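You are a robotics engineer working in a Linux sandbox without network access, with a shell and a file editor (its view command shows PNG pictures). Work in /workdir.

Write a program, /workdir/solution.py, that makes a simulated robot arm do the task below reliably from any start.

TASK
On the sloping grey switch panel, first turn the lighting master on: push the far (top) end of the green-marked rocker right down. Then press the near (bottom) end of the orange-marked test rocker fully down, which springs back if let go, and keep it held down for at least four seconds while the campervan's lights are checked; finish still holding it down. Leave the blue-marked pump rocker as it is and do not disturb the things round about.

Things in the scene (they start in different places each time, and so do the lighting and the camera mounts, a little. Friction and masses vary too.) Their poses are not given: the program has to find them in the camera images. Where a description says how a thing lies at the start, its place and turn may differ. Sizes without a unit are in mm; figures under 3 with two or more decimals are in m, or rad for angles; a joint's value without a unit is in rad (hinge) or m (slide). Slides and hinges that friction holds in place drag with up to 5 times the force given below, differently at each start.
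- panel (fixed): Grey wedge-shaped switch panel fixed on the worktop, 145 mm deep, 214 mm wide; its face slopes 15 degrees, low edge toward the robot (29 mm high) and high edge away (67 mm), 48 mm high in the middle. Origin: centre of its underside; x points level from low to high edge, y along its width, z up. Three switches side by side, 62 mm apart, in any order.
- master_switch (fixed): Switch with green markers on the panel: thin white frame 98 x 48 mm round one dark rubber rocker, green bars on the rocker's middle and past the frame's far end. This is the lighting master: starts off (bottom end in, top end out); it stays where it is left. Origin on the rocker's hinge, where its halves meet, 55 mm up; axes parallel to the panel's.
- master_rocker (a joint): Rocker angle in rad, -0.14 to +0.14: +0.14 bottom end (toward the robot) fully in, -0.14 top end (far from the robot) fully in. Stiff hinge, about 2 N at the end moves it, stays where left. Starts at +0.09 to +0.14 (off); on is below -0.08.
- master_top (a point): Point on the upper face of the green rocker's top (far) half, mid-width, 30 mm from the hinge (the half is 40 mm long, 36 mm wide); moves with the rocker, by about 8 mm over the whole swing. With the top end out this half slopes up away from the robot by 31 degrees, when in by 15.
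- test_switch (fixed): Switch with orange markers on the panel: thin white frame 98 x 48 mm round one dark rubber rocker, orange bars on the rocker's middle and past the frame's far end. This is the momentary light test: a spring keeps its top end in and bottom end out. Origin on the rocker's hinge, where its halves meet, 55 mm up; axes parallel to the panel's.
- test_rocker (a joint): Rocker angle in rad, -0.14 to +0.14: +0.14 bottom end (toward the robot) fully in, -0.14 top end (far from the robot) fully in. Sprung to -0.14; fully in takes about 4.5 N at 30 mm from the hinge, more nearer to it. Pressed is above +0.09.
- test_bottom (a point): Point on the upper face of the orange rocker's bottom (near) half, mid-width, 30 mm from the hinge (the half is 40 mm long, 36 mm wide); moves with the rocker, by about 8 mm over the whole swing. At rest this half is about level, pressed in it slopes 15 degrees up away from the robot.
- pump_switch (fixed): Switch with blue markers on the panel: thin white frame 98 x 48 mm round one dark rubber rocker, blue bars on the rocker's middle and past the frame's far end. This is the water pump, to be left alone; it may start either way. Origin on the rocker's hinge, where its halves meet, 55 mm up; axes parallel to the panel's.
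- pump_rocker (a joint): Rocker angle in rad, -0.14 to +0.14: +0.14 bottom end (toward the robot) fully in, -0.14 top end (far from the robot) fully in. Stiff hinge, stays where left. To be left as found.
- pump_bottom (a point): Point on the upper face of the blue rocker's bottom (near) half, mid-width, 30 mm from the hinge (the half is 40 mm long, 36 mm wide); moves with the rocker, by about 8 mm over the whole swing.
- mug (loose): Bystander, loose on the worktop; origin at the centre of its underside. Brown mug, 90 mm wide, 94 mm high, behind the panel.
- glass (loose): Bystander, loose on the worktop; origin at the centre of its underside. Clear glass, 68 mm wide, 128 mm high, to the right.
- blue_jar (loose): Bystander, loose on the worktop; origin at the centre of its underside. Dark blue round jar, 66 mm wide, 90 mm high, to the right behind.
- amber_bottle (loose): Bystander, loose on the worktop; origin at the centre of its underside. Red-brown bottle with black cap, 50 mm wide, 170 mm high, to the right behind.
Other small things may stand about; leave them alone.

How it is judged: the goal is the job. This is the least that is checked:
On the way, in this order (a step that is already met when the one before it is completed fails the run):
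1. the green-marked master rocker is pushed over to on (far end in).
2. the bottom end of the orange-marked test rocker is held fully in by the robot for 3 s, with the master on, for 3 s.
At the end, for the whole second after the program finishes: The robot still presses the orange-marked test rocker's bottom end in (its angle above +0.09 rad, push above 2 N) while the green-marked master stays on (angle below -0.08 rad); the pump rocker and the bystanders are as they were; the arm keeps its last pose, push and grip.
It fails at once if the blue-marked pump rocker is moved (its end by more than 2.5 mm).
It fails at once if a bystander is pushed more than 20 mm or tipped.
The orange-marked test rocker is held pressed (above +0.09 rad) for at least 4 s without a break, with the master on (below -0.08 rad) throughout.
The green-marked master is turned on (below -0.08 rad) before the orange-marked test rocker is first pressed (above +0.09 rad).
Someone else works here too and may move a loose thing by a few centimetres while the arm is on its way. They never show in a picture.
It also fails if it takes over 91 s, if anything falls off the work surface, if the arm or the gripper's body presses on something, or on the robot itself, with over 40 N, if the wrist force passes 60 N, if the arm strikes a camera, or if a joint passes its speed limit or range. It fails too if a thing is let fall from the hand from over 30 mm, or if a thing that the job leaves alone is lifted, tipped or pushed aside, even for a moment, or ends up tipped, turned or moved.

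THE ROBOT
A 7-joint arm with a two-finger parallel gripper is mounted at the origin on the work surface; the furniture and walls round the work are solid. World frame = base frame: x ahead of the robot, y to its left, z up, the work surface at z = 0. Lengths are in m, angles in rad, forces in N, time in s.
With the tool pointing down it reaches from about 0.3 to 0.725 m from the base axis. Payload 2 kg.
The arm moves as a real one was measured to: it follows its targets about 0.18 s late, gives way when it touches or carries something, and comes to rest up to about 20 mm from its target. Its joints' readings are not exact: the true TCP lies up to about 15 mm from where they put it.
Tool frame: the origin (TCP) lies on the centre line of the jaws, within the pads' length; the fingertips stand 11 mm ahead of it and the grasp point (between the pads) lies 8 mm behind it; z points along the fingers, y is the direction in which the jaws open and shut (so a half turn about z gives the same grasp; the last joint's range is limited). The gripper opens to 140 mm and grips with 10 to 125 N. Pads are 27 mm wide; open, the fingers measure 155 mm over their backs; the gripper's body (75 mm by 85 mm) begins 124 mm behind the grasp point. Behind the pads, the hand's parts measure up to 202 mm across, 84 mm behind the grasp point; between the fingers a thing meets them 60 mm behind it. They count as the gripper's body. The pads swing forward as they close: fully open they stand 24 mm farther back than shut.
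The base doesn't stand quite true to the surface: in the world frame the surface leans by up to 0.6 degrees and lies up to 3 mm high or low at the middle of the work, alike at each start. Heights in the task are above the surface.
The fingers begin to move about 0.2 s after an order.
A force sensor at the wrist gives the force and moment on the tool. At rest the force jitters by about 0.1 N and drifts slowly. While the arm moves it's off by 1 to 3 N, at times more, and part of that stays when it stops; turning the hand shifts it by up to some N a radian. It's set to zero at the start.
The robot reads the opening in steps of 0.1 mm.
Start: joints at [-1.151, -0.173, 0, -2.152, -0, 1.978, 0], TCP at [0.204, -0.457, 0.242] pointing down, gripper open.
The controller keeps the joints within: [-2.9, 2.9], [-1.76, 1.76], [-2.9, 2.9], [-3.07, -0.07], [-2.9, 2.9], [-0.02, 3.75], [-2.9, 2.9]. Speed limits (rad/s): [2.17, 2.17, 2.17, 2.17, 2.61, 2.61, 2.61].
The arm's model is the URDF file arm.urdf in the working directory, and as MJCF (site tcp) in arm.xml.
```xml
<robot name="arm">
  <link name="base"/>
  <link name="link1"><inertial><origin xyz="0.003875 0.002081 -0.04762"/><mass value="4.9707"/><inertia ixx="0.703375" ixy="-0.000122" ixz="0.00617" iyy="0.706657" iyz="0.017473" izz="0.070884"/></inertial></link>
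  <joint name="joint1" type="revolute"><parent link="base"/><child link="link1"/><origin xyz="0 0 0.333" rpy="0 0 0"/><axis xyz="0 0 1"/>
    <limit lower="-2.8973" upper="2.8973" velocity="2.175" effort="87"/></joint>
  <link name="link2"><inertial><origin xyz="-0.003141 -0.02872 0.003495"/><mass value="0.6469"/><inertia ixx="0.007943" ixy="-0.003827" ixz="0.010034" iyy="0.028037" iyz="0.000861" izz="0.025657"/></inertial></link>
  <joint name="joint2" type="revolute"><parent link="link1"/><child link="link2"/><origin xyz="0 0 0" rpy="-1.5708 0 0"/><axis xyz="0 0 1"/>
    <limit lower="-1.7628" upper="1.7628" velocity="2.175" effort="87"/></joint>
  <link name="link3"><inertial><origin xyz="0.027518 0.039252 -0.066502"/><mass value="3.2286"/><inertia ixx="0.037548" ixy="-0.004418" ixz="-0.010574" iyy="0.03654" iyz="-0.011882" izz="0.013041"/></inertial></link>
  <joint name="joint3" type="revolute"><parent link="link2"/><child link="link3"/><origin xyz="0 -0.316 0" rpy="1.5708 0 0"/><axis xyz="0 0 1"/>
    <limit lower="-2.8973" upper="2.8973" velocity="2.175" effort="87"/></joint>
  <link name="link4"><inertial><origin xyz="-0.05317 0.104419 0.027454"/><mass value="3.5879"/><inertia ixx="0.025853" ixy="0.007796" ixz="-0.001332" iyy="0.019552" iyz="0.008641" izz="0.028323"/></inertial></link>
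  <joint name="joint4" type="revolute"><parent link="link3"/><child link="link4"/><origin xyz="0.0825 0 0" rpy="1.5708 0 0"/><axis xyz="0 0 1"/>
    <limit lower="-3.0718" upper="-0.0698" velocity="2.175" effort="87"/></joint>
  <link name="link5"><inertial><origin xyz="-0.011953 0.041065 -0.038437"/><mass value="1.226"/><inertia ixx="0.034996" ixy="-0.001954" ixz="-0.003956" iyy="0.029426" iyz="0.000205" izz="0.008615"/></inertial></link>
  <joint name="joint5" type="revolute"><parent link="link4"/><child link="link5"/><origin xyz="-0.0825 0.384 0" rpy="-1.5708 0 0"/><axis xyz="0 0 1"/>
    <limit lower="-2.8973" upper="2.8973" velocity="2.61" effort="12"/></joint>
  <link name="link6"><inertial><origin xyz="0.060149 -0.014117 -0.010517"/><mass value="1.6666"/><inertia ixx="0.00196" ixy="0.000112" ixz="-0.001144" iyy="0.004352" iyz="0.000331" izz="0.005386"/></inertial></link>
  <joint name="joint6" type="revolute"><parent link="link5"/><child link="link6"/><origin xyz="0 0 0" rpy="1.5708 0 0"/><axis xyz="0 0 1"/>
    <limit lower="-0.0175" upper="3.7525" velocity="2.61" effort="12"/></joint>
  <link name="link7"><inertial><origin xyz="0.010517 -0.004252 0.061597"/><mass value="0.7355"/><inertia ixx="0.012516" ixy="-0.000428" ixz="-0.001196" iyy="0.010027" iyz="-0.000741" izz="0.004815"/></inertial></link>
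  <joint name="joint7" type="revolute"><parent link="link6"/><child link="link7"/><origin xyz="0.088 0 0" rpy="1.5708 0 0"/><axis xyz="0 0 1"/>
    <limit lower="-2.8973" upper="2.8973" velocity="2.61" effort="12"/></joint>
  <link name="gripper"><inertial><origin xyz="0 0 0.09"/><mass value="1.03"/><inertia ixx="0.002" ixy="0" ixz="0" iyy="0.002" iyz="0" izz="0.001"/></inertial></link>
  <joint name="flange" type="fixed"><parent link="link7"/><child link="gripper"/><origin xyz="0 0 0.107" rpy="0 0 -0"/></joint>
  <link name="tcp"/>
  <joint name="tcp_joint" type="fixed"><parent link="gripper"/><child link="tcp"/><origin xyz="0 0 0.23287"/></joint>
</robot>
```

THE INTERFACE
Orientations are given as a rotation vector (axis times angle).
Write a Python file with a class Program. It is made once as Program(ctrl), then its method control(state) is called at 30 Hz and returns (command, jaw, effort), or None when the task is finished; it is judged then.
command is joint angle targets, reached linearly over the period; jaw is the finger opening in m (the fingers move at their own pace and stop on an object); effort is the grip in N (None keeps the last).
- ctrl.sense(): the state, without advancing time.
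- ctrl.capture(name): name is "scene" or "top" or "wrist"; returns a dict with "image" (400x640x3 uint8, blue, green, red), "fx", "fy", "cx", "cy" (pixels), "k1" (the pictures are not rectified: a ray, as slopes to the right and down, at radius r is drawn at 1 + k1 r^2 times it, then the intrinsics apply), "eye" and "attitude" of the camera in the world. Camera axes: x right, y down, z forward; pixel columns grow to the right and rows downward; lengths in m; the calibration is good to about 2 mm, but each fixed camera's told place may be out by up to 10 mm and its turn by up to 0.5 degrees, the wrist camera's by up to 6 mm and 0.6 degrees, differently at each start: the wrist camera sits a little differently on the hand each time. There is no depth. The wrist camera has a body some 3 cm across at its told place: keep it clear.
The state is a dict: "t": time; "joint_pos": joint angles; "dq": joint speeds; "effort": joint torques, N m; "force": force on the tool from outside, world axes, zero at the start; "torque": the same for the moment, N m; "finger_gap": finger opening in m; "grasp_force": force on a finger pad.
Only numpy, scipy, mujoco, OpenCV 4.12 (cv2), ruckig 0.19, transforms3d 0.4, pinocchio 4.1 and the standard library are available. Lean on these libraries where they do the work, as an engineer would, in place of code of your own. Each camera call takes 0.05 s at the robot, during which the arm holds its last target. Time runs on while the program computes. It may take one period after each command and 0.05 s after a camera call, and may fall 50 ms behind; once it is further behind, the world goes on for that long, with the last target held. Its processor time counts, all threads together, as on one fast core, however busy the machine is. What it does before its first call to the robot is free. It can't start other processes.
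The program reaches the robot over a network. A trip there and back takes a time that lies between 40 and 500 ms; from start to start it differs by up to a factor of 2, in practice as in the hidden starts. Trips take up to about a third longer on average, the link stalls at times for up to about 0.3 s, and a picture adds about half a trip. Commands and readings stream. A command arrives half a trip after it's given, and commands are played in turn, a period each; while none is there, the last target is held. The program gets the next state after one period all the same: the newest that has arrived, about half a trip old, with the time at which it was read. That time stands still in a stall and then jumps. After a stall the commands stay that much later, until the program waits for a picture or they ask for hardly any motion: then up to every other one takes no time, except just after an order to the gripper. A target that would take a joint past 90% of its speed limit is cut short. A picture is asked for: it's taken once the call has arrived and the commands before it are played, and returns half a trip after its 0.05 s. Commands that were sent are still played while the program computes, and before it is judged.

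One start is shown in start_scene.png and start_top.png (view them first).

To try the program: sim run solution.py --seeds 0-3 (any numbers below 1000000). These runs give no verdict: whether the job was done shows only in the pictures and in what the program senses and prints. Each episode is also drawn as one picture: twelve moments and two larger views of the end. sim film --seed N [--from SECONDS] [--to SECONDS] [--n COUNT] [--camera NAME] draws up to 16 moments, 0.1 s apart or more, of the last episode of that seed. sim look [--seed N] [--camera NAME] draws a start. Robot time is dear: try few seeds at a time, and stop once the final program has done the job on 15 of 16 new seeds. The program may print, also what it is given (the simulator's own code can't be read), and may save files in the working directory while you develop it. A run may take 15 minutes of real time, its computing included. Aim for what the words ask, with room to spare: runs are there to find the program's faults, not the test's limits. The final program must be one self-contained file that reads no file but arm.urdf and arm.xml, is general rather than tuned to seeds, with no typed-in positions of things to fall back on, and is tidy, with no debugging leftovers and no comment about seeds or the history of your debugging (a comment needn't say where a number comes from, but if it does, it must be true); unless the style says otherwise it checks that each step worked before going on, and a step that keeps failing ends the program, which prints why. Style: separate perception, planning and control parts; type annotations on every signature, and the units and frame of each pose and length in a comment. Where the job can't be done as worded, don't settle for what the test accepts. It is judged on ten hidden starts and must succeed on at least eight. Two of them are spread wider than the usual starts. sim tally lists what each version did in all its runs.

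View /workdir/start_scene.png

View /workdir/start_top.png

```bash
cd /workdir; ls -la; cat arm.xml; sim --help; sim run --help; sim look --help; sim film --help; nproc
```

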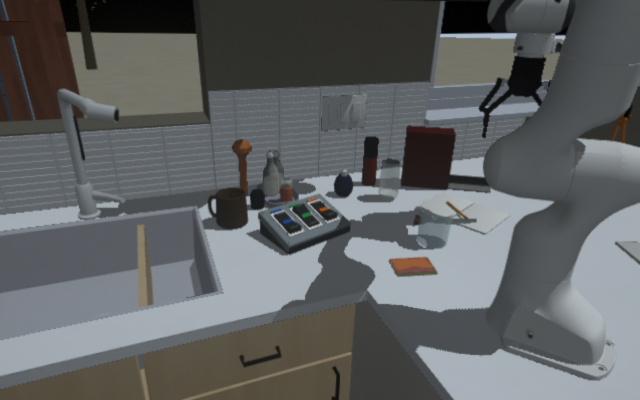

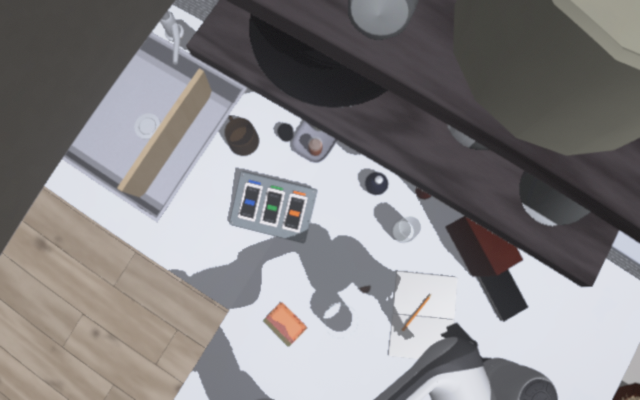

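```text
total 556
drwxr-xr-x  3 agent agent   4096 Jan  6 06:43 .
drwxr-xr-x 23 root  root    4096 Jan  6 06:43 ..
-rw-r--r--  1 agent agent   3564 Jan  1  1970 arm.urdf
-rw-r--r--  1 agent agent   2537 Jan  1  1970 arm.xml
drwxr-xr-x  2 agent agent   4096 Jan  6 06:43 pics
-rw-r--r--  1 agent agent 260164 Jan  1  1970 start_scene.png
-rw-r--r--  1 agent agent 284376 Jan  1  1970 start_top.png
<mujoco model="arm">
  <compiler angle="radian" eulerseq="XYZ"/>
  <worldbody>
    <body name="link1" pos="0 0 0.333" euler="0 0 0">
      <joint name="joint1" axis="0 0 1" range="-2.8973 2.8973" armature="0.187"/>
      <inertial pos="0.003875 0.002081 -0.04762" mass="4.9707" fullinertia="0.703375 0.706657 0.070884 -0.000122 0.00617 0.017473"/>
      <body name="link2" pos="0 0 0" euler="-1.5708 0 0">
        <joint name="joint2" axis="0 0 1" range="-1.7628 1.7628" armature="0.0886"/>
        <inertial pos="-0.003141 -0.02872 0.003495" mass="0.6469" fullinertia="0.007943 0.028037 0.025657 -0.003827 0.010034 0.000861"/>
        <body name="link3" pos="0 -0.316 0" euler="1.5708 0 0">
          <joint name="joint3" axis="0 0 1" range="-2.8973 2.8973" armature="0.0942"/>
          <inertial pos="0.027518 0.039252 -0.066502" mass="3.2286" fullinertia="0.037548 0.03654 0.013041 -0.004418 -0.010574 -0.011882"/>
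          <body name="link4" pos="0.0825 0 0" euler="1.5708 0 0">
            <joint name="joint4" axis="0 0 1" range="-3.0718 -0.0698" armature="0.119"/>
            <inertial pos="-0.05317 0.104419 0.027454" mass="3.5879" fullinertia="0.025853 0.019552 0.028323 0.007796 -0.001332 0.008641"/>
            <body name="link5" pos="-0.0825 0.384 0" euler="-1.5708 0 0">
              <joint name="joint5" axis="0 0 1" range="-2.8973 2.8973" armature="0.0706"/>
              <inertial pos="-0.011953 0.041065 -0.038437" mass="1.226" fullinertia="0.034996 0.029426 0.008615 -0.001954 -0.003956 0.000205"/>
              <body name="link6" pos="0 0 0" euler="1.5708 0 0">
                <joint name="joint6" axis="0 0 1" range="-0.0175 3.7525" armature="0.0382"/>
                <inertial pos="0.060149 -0.014117 -0.010517" mass="1.6666" fullinertia="0.00196 0.004352 0.005386 0.000112 -0.001144 0.000331"/>
                <body name="link7" pos="0.088 0 0" euler="1.5708 0 0">
                  <joint name="joint7" axis="0 0 1" range="-2.8973 2.8973" armature="0.0348"/>
                  <inertial pos="0.010517 -0.004252 0.061597" mass="0.7355" fullinertia="0.012516 0.010027 0.004815 -0.000428 -0.001196 -0.000741"/>
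                  <body name="gripper" pos="0 0 0.107" euler="0 0 -0">
                    <inertial pos="0 0 0.090" mass="1.03" diaginertia="0.002 0.002 0.001"/>
                    <site name="tcp" pos="0 0 0.23287"/>
                  </body>
                </body>
              </body>
            </body>
          </body>
        </body>
      </body>
    </body>
  </worldbody>
</mujoco>usage: sim [-h] {run,look,film,tally} ...

positional arguments:
  {run,look,film,tally}

options:
  -h, --help            show this help message and exit
usage: sim run [-h] [--seeds SEEDS] [--film] program

positional arguments:
  program

options:
  -h, --help     show this help message and exit
  --seeds SEEDS
  --film
usage: sim look [-h] [--seed SEED] [--camera CAMERA]

options:
  -h, --help       show this help message and exit
  --seed SEED
  --camera CAMERA
usage: sim film [-h] [--seed SEED] [--from START] [--to STOP] [--n N]
                [--camera CAMERA]

options:
  -h, --help       show this help message and exit
  --seed SEED
  --from START
  --to STOP
  --n N
  --camera CAMERA
4
```

```bash
cd /workdir; for s in 1 2 3 4 5 6; do sim look --seed $s --camera top; done; sim look --seed 1 --camera wrist; sim look --seed 1; ls pics; sim tally
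```

```text
picture: /workdir/pics/look_1.png
picture: /workdir/pics/look_2.png
picture: /workdir/pics/look_3.png
picture: /workdir/pics/look_4.png
picture: /workdir/pics/look_5.png
picture: /workdir/pics/look_6.png
picture: /workdir/pics/look_7.png
picture: /workdir/pics/look_8.png
look_1.png
look_2.png
look_3.png
look_4.png
look_5.png
look_6.png
look_7.png
look_8.png
no runs yet
```

```bash
cd /workdir; python3 -c "
import cv2,numpy as np
im=[cv2.imread(f'pics/look_{i}.png') for i in range(1,9)]
print([i.shape for i in im])
cv2.imwrite('m.png',np.vstack([np.hstack(im[i:i+2]) for i in range(0,8,2)]))"
```

View /workdir/m.png

```text
[(400, 640, 3), (400, 640, 3), (400, 640, 3), (400, 640, 3), (400, 640, 3), (400, 640, 3), (400, 640, 3), (400, 640, 3)]
```

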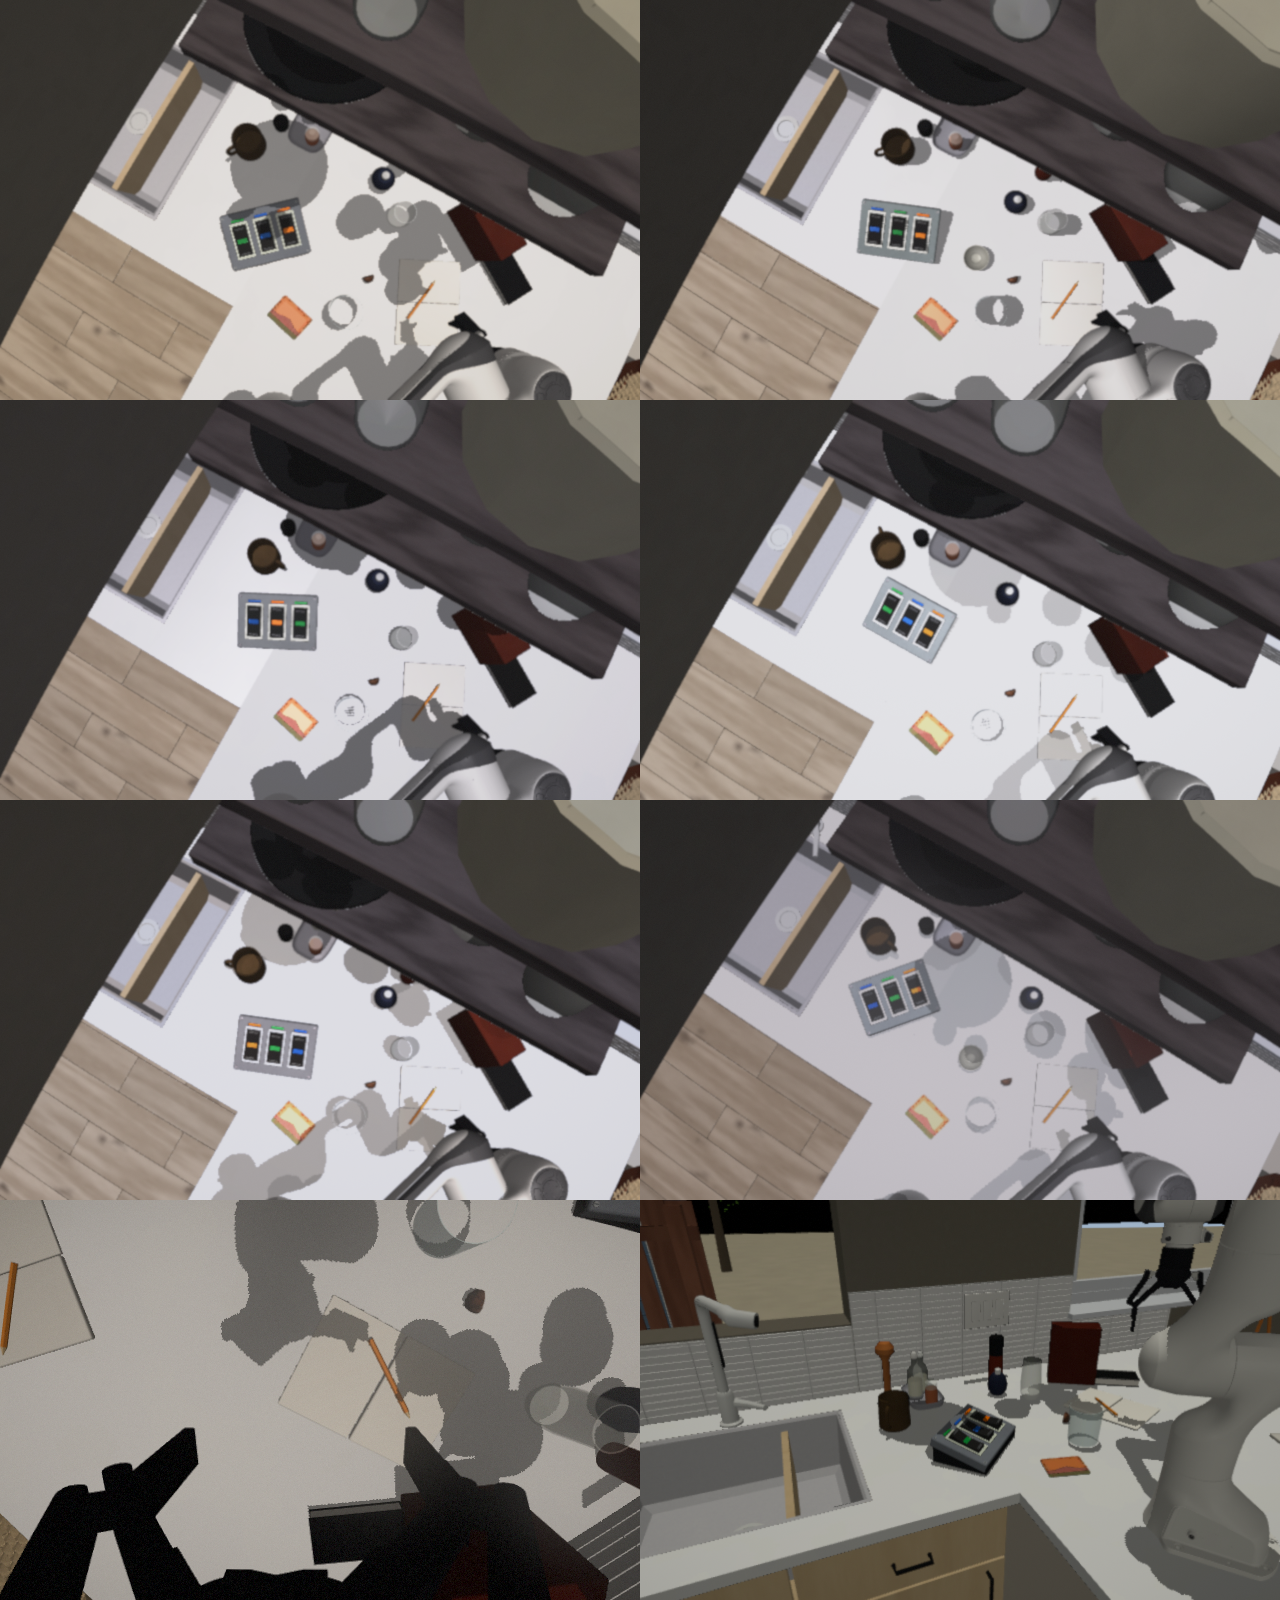

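```bash
cd /workdir; mkdir -p d; cat > probe.py <<'E'
import pickle, numpy as np, time
class Program:
    def __init__(s, ctrl):
        s.c=ctrl; s.n=0; s.log=[]
    def snap(s,names):
        for n in names:
            st=s.c.sense(); d=s.c.capture(n); s.log.append((n,st,d)); print(n,st['t'],{k:v for k,v in d.items() if k!='image'})
    def control(s, st):
        if s.n==0:
            s.q=np.array(st['joint_pos']); print(st); s.snap(['top','scene','wrist'])
        s.n+=1
        if s.n==75:
            s.snap(['wrist']); print(st)
            pickle.dump(s.log,open(f'd/p{int(time.time()*10)%1000000}.pkl','wb')); return None
        return s.q,0.0,40
E
sim run probe.py --seeds 1; ls d pics
```

```text
seed 1: ran (5.13 s, 0.07 s of it while the program computed)
  peaks (forces smoothed over 0.04 s; joint_speed as a share of its limit): {'wrist_N': 0.33, 'joint_speed': 0.0}
  printed:
    {'t': 0.0, 'joint_pos': array([-1.15099917e+00, -1.72952069e-01,  8.82185771e-07, -2.15291306e+00,
            1.46784358e-06,  1.97821306e+00, -2.18859995e-06]), 'dq': array([-0.00223667, -0.00010906,  0.00242138,  0.00188393,  0.00138861,
            0.00196859,  0.00102958]), 'effort': array([ -0.11730655, -25.8647586 ,  -0.25530385,  24.06675255,
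             0.67666039,   2.58764408,   0.05532433]), 'force': array([0., 0., 0.]), 'torque': array([ 0.00588295, -0.01345991,  0.00398225]), 'grasp_force': 0.0, 'finger_gap': 0.140052}
    top 0.0 {'fx': 502.1522652425848, 'fy': 502.1522652425848, 'cx': 316.1402118358435, 'cy': 198.73114305158657, 'k1': -0.149952078430704, 'eye': array([ 0.39929386, -0.100304  ,  1.36610723]), 'attitude': array([-2.13496054,  2.17526212, -0.15098066])}
    scene 0.2833 {'fx': 435.9367503593898, 'fy': 435.9367503593898, 'cx': 323.48047178377715, 'cy': 196.98407091864465, 'k1': 0.04196238445457076, 'eye': array([-0.07774049,  0.79958173,  0.58331873]), 'attitude': array([-0.76451103,  2.25521836, -1.44158604])}
    wrist 0.6167 {'fx': 317.7276548490509, 'fy': 317.7276548490509, 'cx': 319.9965819749029, 'cy': 195.94609932093306, 'k1': -0.03544088398151785, 'eye': array([ 0.17945054, -0.37758734,  0.45345349]), 'attitude': array([2.83723693, 0.60285591, 0.07385384])}
    wrist 3.4 {'fx': 317.7276548490509, 'fy': 317.7276548490509, 'cx': 319.9965819749029, 'cy': 195.94609932093306, 'k1': -0.03544088398151785, 'eye': array([ 0.1793716 , -0.37741048,  0.45308288]), 'attitude': array([2.83814995, 0.60305051, 0.07358623])}
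    {'t': 3.4, 'joint_pos': array([-1.15100026e+00, -1.72948225e-01,  1.64881682e-06, -2.15386289e+00,
            9.60574457e-07,  1.97821168e+00, -9.63044606e-07]), 'dq': array([ 0.00224871, -0.00166656,  0.00126179, -0.00152618,  0.00131903,
           -0.00052438, -0.00253431]), 'effort': array([-5.57775879e-02, -2.58218555e+01, -2.72099837e-01,  2.39072601e+01,
            6.66923892e-01,  2.57381926e+00, -8.22266688e-04]), 'force': array([-0.01381774,  0.2426173 ,  0.42709273]), 'torque': array([ 0.01182968, -0.01673023,  0.00086276]), 'grasp_force': 0.0, 'finger_gap': 0.0}
seed 1 drawn, picture: /workdir/pics/film_1_1.png
1 run
d:
p181357.pkl

pics:
film_1_1.png
look_1.png
look_2.png
look_3.png
look_4.png
look_5.png
look_6.png
look_7.png
look_8.png
```

```bash
cd /workdir; cat > a.py <<'E'
import pickle,glob,cv2,numpy as np,mujoco
from scipy.spatial.transform import Rotation as R
np.set_printoptions(precision=4,suppress=True)
L=pickle.load(open(glob.glob('d/p*.pkl')[0],'rb'))
m=mujoco.MjModel.from_xml_path('arm.xml');d=mujoco.MjData(m)
n,st,c=L[3]
d.qpos[:]=st['joint_pos'];mujoco.mj_kinematics(m,d)
p=d.site_xpos[0];Rt=d.site_xmat[0].reshape(3,3);print(p,Rt)
Rc=R.from_rotvec(c['attitude']).as_matrix()
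print(Rt.T@(c['eye']-p),Rt.T@Rc)
im=c['image'].copy()
for z in (0,.011):
    x=Rc.T@(p+Rt[:,2]*z-c['eye']);u=x[:2]/x[2];u=u*(1+c['k1']*u@u)*c['fx']+[c['cx'],c['cy']];print(u)
    cv2.circle(im,tuple(int(v) for v in u),1,(0,0,255),-1)
t=L[0][2]['image']
cv2.imwrite('m.png',np.vstack([cv2.resize(im,None,fx=2,fy=2),cv2.resize(t[180:280,190:350],None,fx=8,fy=8,interpolation=cv2.INTER_CUBIC)]))
def ray(c,u):
    x=(np.array(u)-[c['cx'],c['cy']])/c['fx'];y=x.copy()
    for i in range(20): y=x/(1+c['k1']*y@y)
    return R.from_rotvec(c['attitude']).apply([*y,1])
c=L[0][2]
for u,z in [((265,236),.055),((248,142),.09),((383,178),.09),((402,213),.1),((600,275),.5),((600,275),.4),((180,52),.5),((180,52),.4),((480,240),.1)]:
    r=ray(c,u);print(u,c['eye']+r*(z-c['eye'][2])/r[2])
E
python3 a.py
```

View /workdir/m.png

View /workdir/pics/film_1_1.png

```text
[ 0.2034 -0.4557  0.2409] [[ 0.4076 -0.9132 -0.0011]
 [-0.9132 -0.4076  0.0025]
 [-0.0027 -0.     -1.    ]]
[-0.0818 -0.01   -0.2119] [[ 0.0011  0.9696  0.2446]
 [-1.      0.001   0.0006]
 [ 0.0003 -0.2446  0.9696]]
[306.1882 234.6977]
[306.815  229.3347]
(265, 236) [0.4796 0.0252 0.055 ]
(248, 142) [0.7236 0.0652 0.09  ]
(383, 178) [ 0.6216 -0.2841  0.09  ]
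(402, 213) [ 0.5286 -0.328   0.1   ]
(600, 275) [ 0.3666 -0.619   0.5   ]
(600, 275) [ 0.3629 -0.6788  0.4   ]
(180, 52) [0.7952 0.1407 0.5   ]
(180, 52) [0.8409 0.1685 0.4   ]
(480, 240) [ 0.4548 -0.5282  0.1   ]
```

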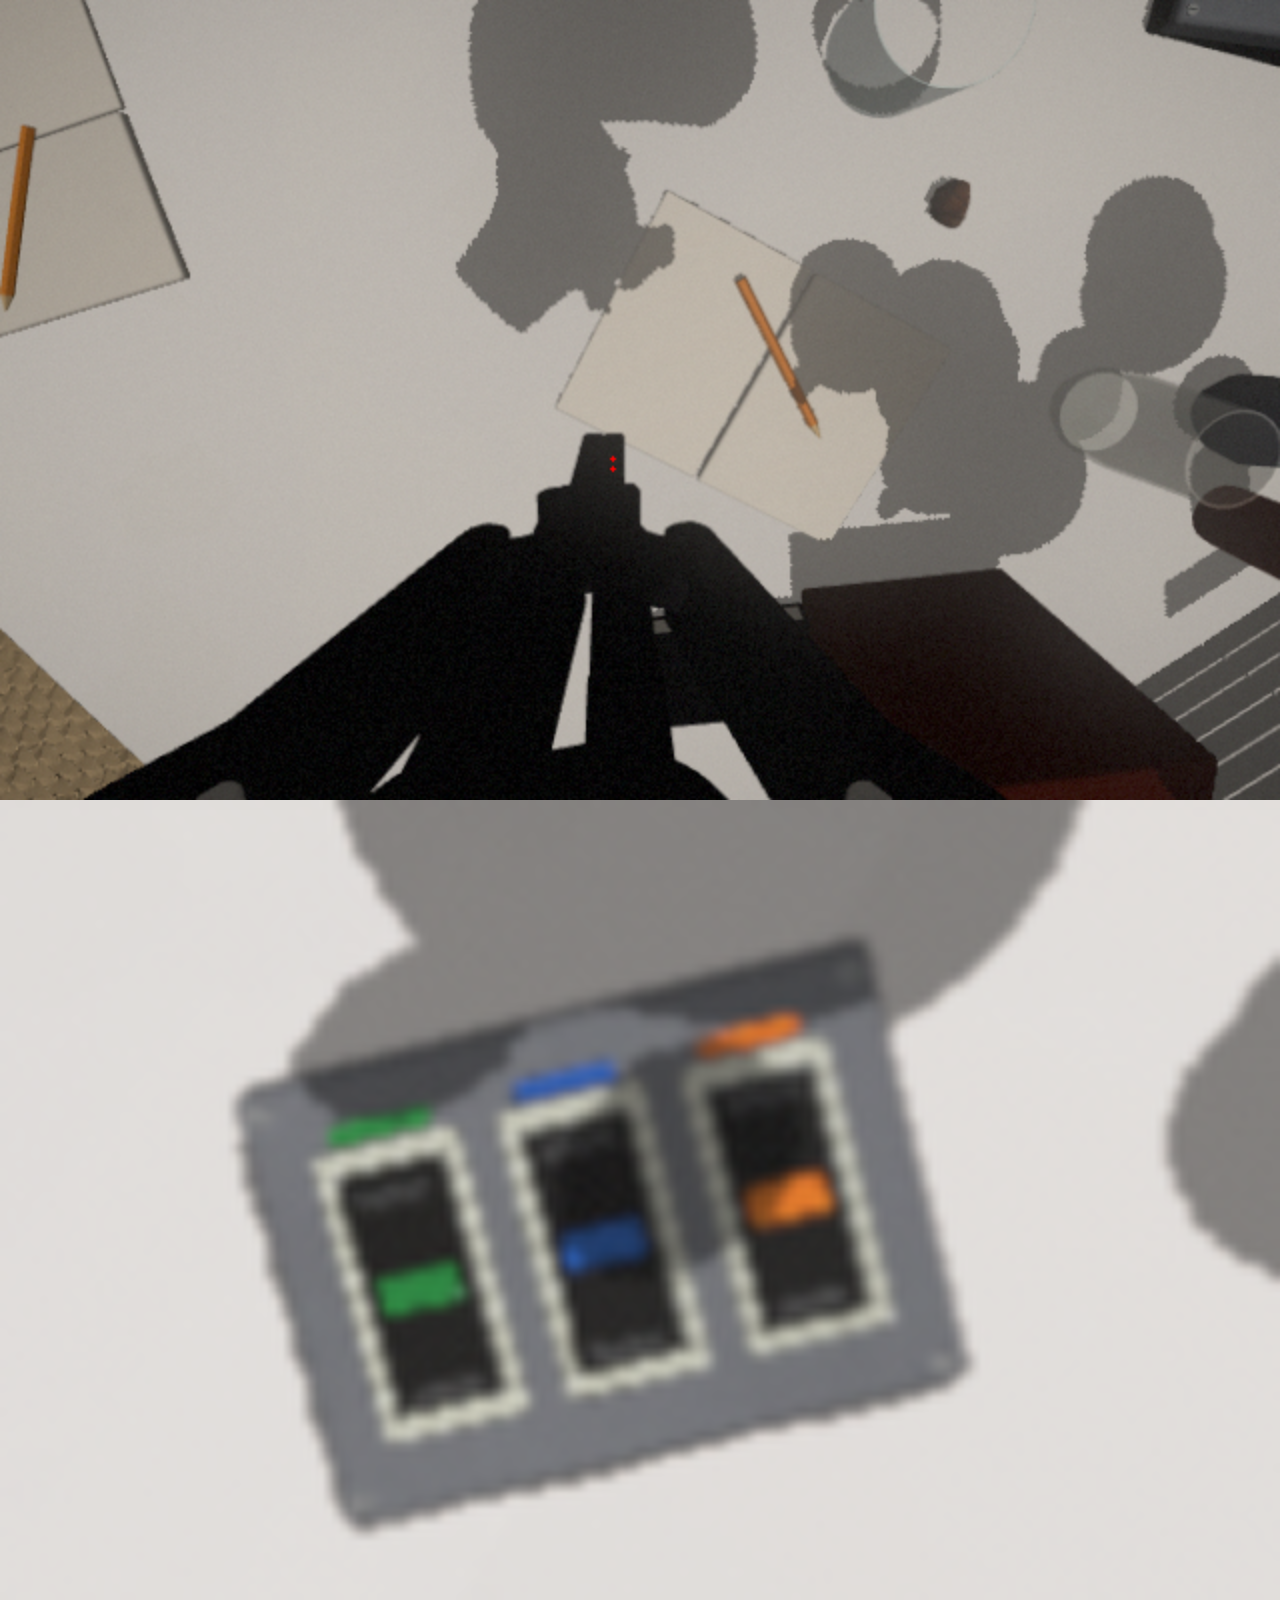

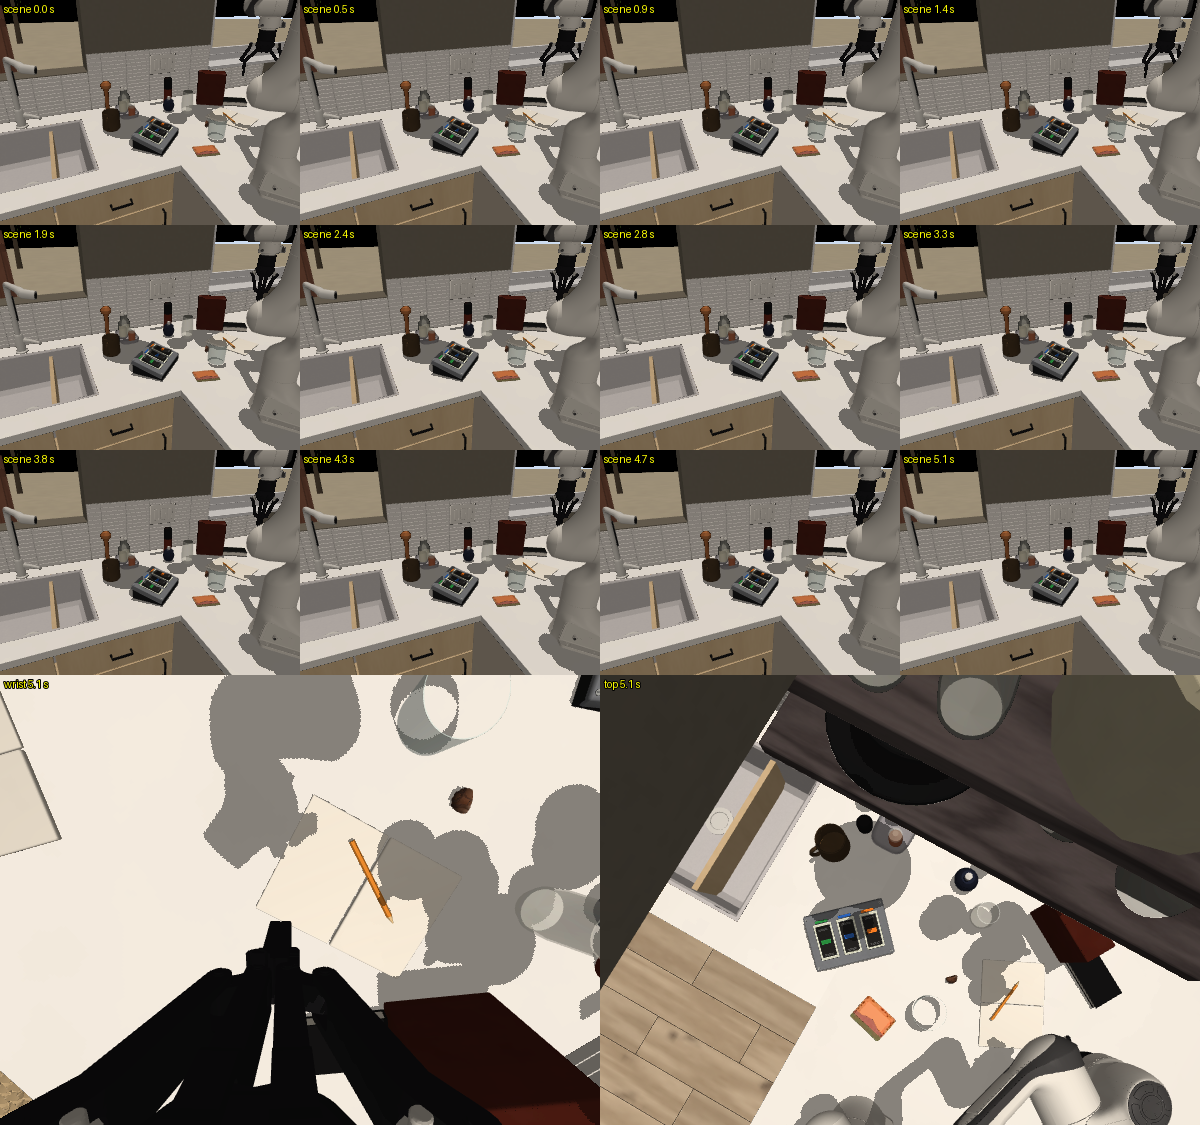

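```bash
cd /workdir; cat > base.py <<'E'
import itertools, pickle, time
import cv2, mujoco, numpy as np
from scipy.spatial.transform import Rotation
cv2.setNumThreads(1)
class Cam:
    def __init__(s,d):
        s.image=d['image'];s.f=np.array([d['fx'],d['fy']]);s.c=np.array([d['cx'],d['cy']]);s.k1=d['k1'];s.eye=np.array(d['eye']);s.R=Rotation.from_rotvec(d['attitude']).as_matrix()
    def project(s,p):
        x=(p-s.eye)@s.R;u=x[...,:2]/x[...,2:];return u*(1+s.k1*(u*u).sum(-1,keepdims=True))*s.f+s.c
    def ray(s,u):
        x=(np.array(u)-s.c)/s.f;y=x.copy()
        for i in range(10): y=x/(1+s.k1*(y*y).sum(-1,keepdims=True))
        return np.concatenate([y,np.ones_like(y[...,:1])],-1)@s.R.T
def coarse(cam):
    res=.003;xs=np.arange(.2,.85,res);ys=np.arange(-.45,.45,res)
    X,Y=np.meshgrid(xs,ys,indexing='ij');uv=cam.project(np.stack([X,Y,X*0+.052],-1)).astype('f4')
    plan=cv2.remap(cam.image,uv[...,0],uv[...,1],cv2.INTER_LINEAR)
    g=np.log(plan.astype('f4').mean(2)+15);g=g-cv2.GaussianBlur(g,(0,0),4)
    best=(-1,)
    a=np.arange(-38*3-1,38*3+2)*res/3;A,B=np.meshgrid(a,a,indexing='ij')
    for yaw in np.radians(np.arange(-60,61,3)):
        u=(A*np.cos(yaw)+B*np.sin(yaw))/.966;v=-A*np.sin(yaw)+B*np.cos(yaw)
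        w=np.abs(v-np.clip(np.round(v/.062),-1,1)*.062)
        t=np.zeros_like(u,'f4');t[(abs(u)<.049)&(w<.024)]=.6;t[(abs(u)<.043)&(w<.019)]=-1;t[(abs(u)<.007)&(w<.015)]=-.2
        t=cv2.resize(t,(77,77),interpolation=cv2.INTER_AREA);t-=cv2.GaussianBlur(t,(0,0),4)
        r=cv2.matchTemplate(g,t,cv2.TM_CCOEFF_NORMED);_,m,_,l=cv2.minMaxLoc(r)
        if m>best[0]:best=(m,xs[l[1]+38],ys[l[0]+38],yaw,r,l)
    r=best[4].copy();cv2.circle(r,best[5],45,0,-1)
    return best[:4],r.max()
class Arm:
    def __init__(s):
        s.m=mujoco.MjModel.from_xml_path('arm.xml');s.d=mujoco.MjData(s.m)
    def fk(s,q):
        s.d.qpos[:]=q;mujoco.mj_kinematics(s.m,s.d);return s.d.site_xpos[0].copy(),s.d.site_xmat[0].reshape(3,3).copy()
    def ik(s,p,R,q):
        q=q.copy();J=np.zeros((6,7));free=[0,1,3,4,5,6]
        for i in range(20):
            a,b=s.fk(q);e=np.r_[p-a,Rotation.from_matrix(R@b.T).as_rotvec()]
            if abs(e).max()<1e-6:break
            mujoco.mj_comPos(s.m,s.d);mujoco.mj_jacSite(s.m,s.d,J[:3],J[3:],0);q[free]+=np.linalg.solve(J[:,free],e)
        return q
def down(y): return Rotation.from_euler('z',y).as_matrix()@np.diag([1.,-1,-1])
E
cat > a.py <<'E'
from base import *
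import glob
L=pickle.load(open(glob.glob('d/p*.pkl')[0],'rb'))
for i in range(1,7):
    c=Cam(L[0][2]);c.image=cv2.imread(f'pics/look_{i}.png');t=time.time();print(coarse(c),time.time()-t)
top=Cam(L[0][2]);sc=Cam(L[1][2])
for z in np.arange(.4,1.0,.1):
    ps=[]
    for u in ((180,52),(400,170),(600,275)):
        r=top.ray(u);ps.append(top.eye+r*(z-top.eye[2])/r[2])
    ps=np.array(ps);d=ps[2]-ps[0];n=np.array([-d[1],d[0],0])/np.linalg.norm(d)
    print(round(z,1),n.round(2),(ps@n).round(3),sc.project(ps).round().tolist())
E
python3 a.py
cat base.py > probe.py; cat >> probe.py <<'E'
class Program:
    def __init__(s, ctrl):
        s.c=ctrl; s.log=[]; s.tr=[]; s.a=Arm(); s.g=s.run(); s.jaw=.14
    def snap(s,n):
        d=s.c.capture(n); s.log.append((n,s.c.sense(),d)); return Cam(d)
    def control(s, st):
        s.st=st
        try: next(s.g)
        except StopIteration:
            pickle.dump((s.log,s.tr),open(f'd/q{int(time.time()*10)%1000000}.pkl','wb')); return None
        s.tr.append((st,s.q.copy()))
        return s.q,s.jaw,100
    def go(s,p,y,T,wait=1.2):
        q0=s.q.copy();q1=s.a.ik(np.array(p),down(y),q0);n=int(T*30)
        for i in range(1,n+1):
            x=i/n;s.q=q0+(q1-q0)*x**3*(10-15*x+6*x*x);yield
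        for i in range(int(wait*30)):yield
        print(s.st['t'],np.round(p,3),((s.a.fk(s.st['joint_pos'])[0]-p)*1000).round(1),s.st['force'].round(2))
    def run(s):
        s.q=np.array(s.st['joint_pos'])
        (m,x,y,yaw),_=coarse(s.snap('top'));print(m,x,y,yaw);s.snap('wrist');s.jaw=0
        yield from s.go([.2,-.36,.25],-1.06,1.2,0)
        yield from s.go([.41,y*.8,.24],yaw,2.5,0)
        R=down(yaw)
        for dx,dy,z in [(.03,0,.2),(.06,0,.14),(.06,.07,.14),(.06,-.07,.14),(-.04,-.06,.125),(-.04,.06,.125),(.015,0,.125)]:
            yield from s.go(np.array([x,y,z])+R@[dx,-dy,0],yaw,1.5)
            s.snap('wrist')
        s.snap('scene');s.snap('top')
E
```

```text
((0.6739123463630676, np.float64(0.48200000000000026), np.float64(0.02400000000000041), np.float64(0.20943951023931956)), np.float32(0.17124982)) 0.2068774700164795
((0.6755332946777344, np.float64(0.49100000000000027), np.float64(0.04500000000000043), np.float64(-0.15707963267948966)), np.float32(0.15524587)) 0.17190289497375488
((0.6726696491241455, np.float64(0.5180000000000002), np.float64(-0.005999999999999617), np.float64(-0.05235987755982989)), np.float32(0.15042262)) 0.16319751739501953
((0.7579713463783264, np.float64(0.5210000000000004), np.float64(0.018000000000000405), np.float64(-0.5235987755982988)), np.float32(0.18429326)) 0.16756248474121094
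((0.6683855056762695, np.float64(0.44900000000000023), np.float64(3.885780586188048e-16), np.float64(-0.15707963267948966)), np.float32(0.13590099)) 0.16635727882385254
((0.710869312286377, np.float64(0.5840000000000003), np.float64(0.05400000000000044), np.float64(0.3141592653589793)), np.float32(0.14717515)) 0.16681957244873047
0.4 [ 0.87 -0.49  0.  ] [0.65  0.642 0.65 ] [[181.0, 82.0], [373.0, 68.0], [502.0, 57.0]]
0.5 [ 0.87 -0.49  0.  ] [0.623 0.617 0.623] [[197.0, 37.0], [377.0, 30.0], [500.0, 24.0]]
0.6 [ 0.87 -0.49  0.  ] [0.597 0.592 0.597] [[215.0, -13.0], [381.0, -13.0], [497.0, -15.0]]
0.7 [ 0.87 -0.49  0.  ] [0.571 0.566 0.571] [[234.0, -69.0], [387.0, -63.0], [495.0, -59.0]]
0.8 [ 0.87 -0.49  0.  ] [0.545 0.541 0.545] [[256.0, -132.0], [393.0, -120.0], [492.0, -111.0]]
0.9 [ 0.87 -0.49  0.  ] [0.519 0.515 0.519] [[281.0, -204.0], [401.0, -187.0], [489.0, -174.0]]
```

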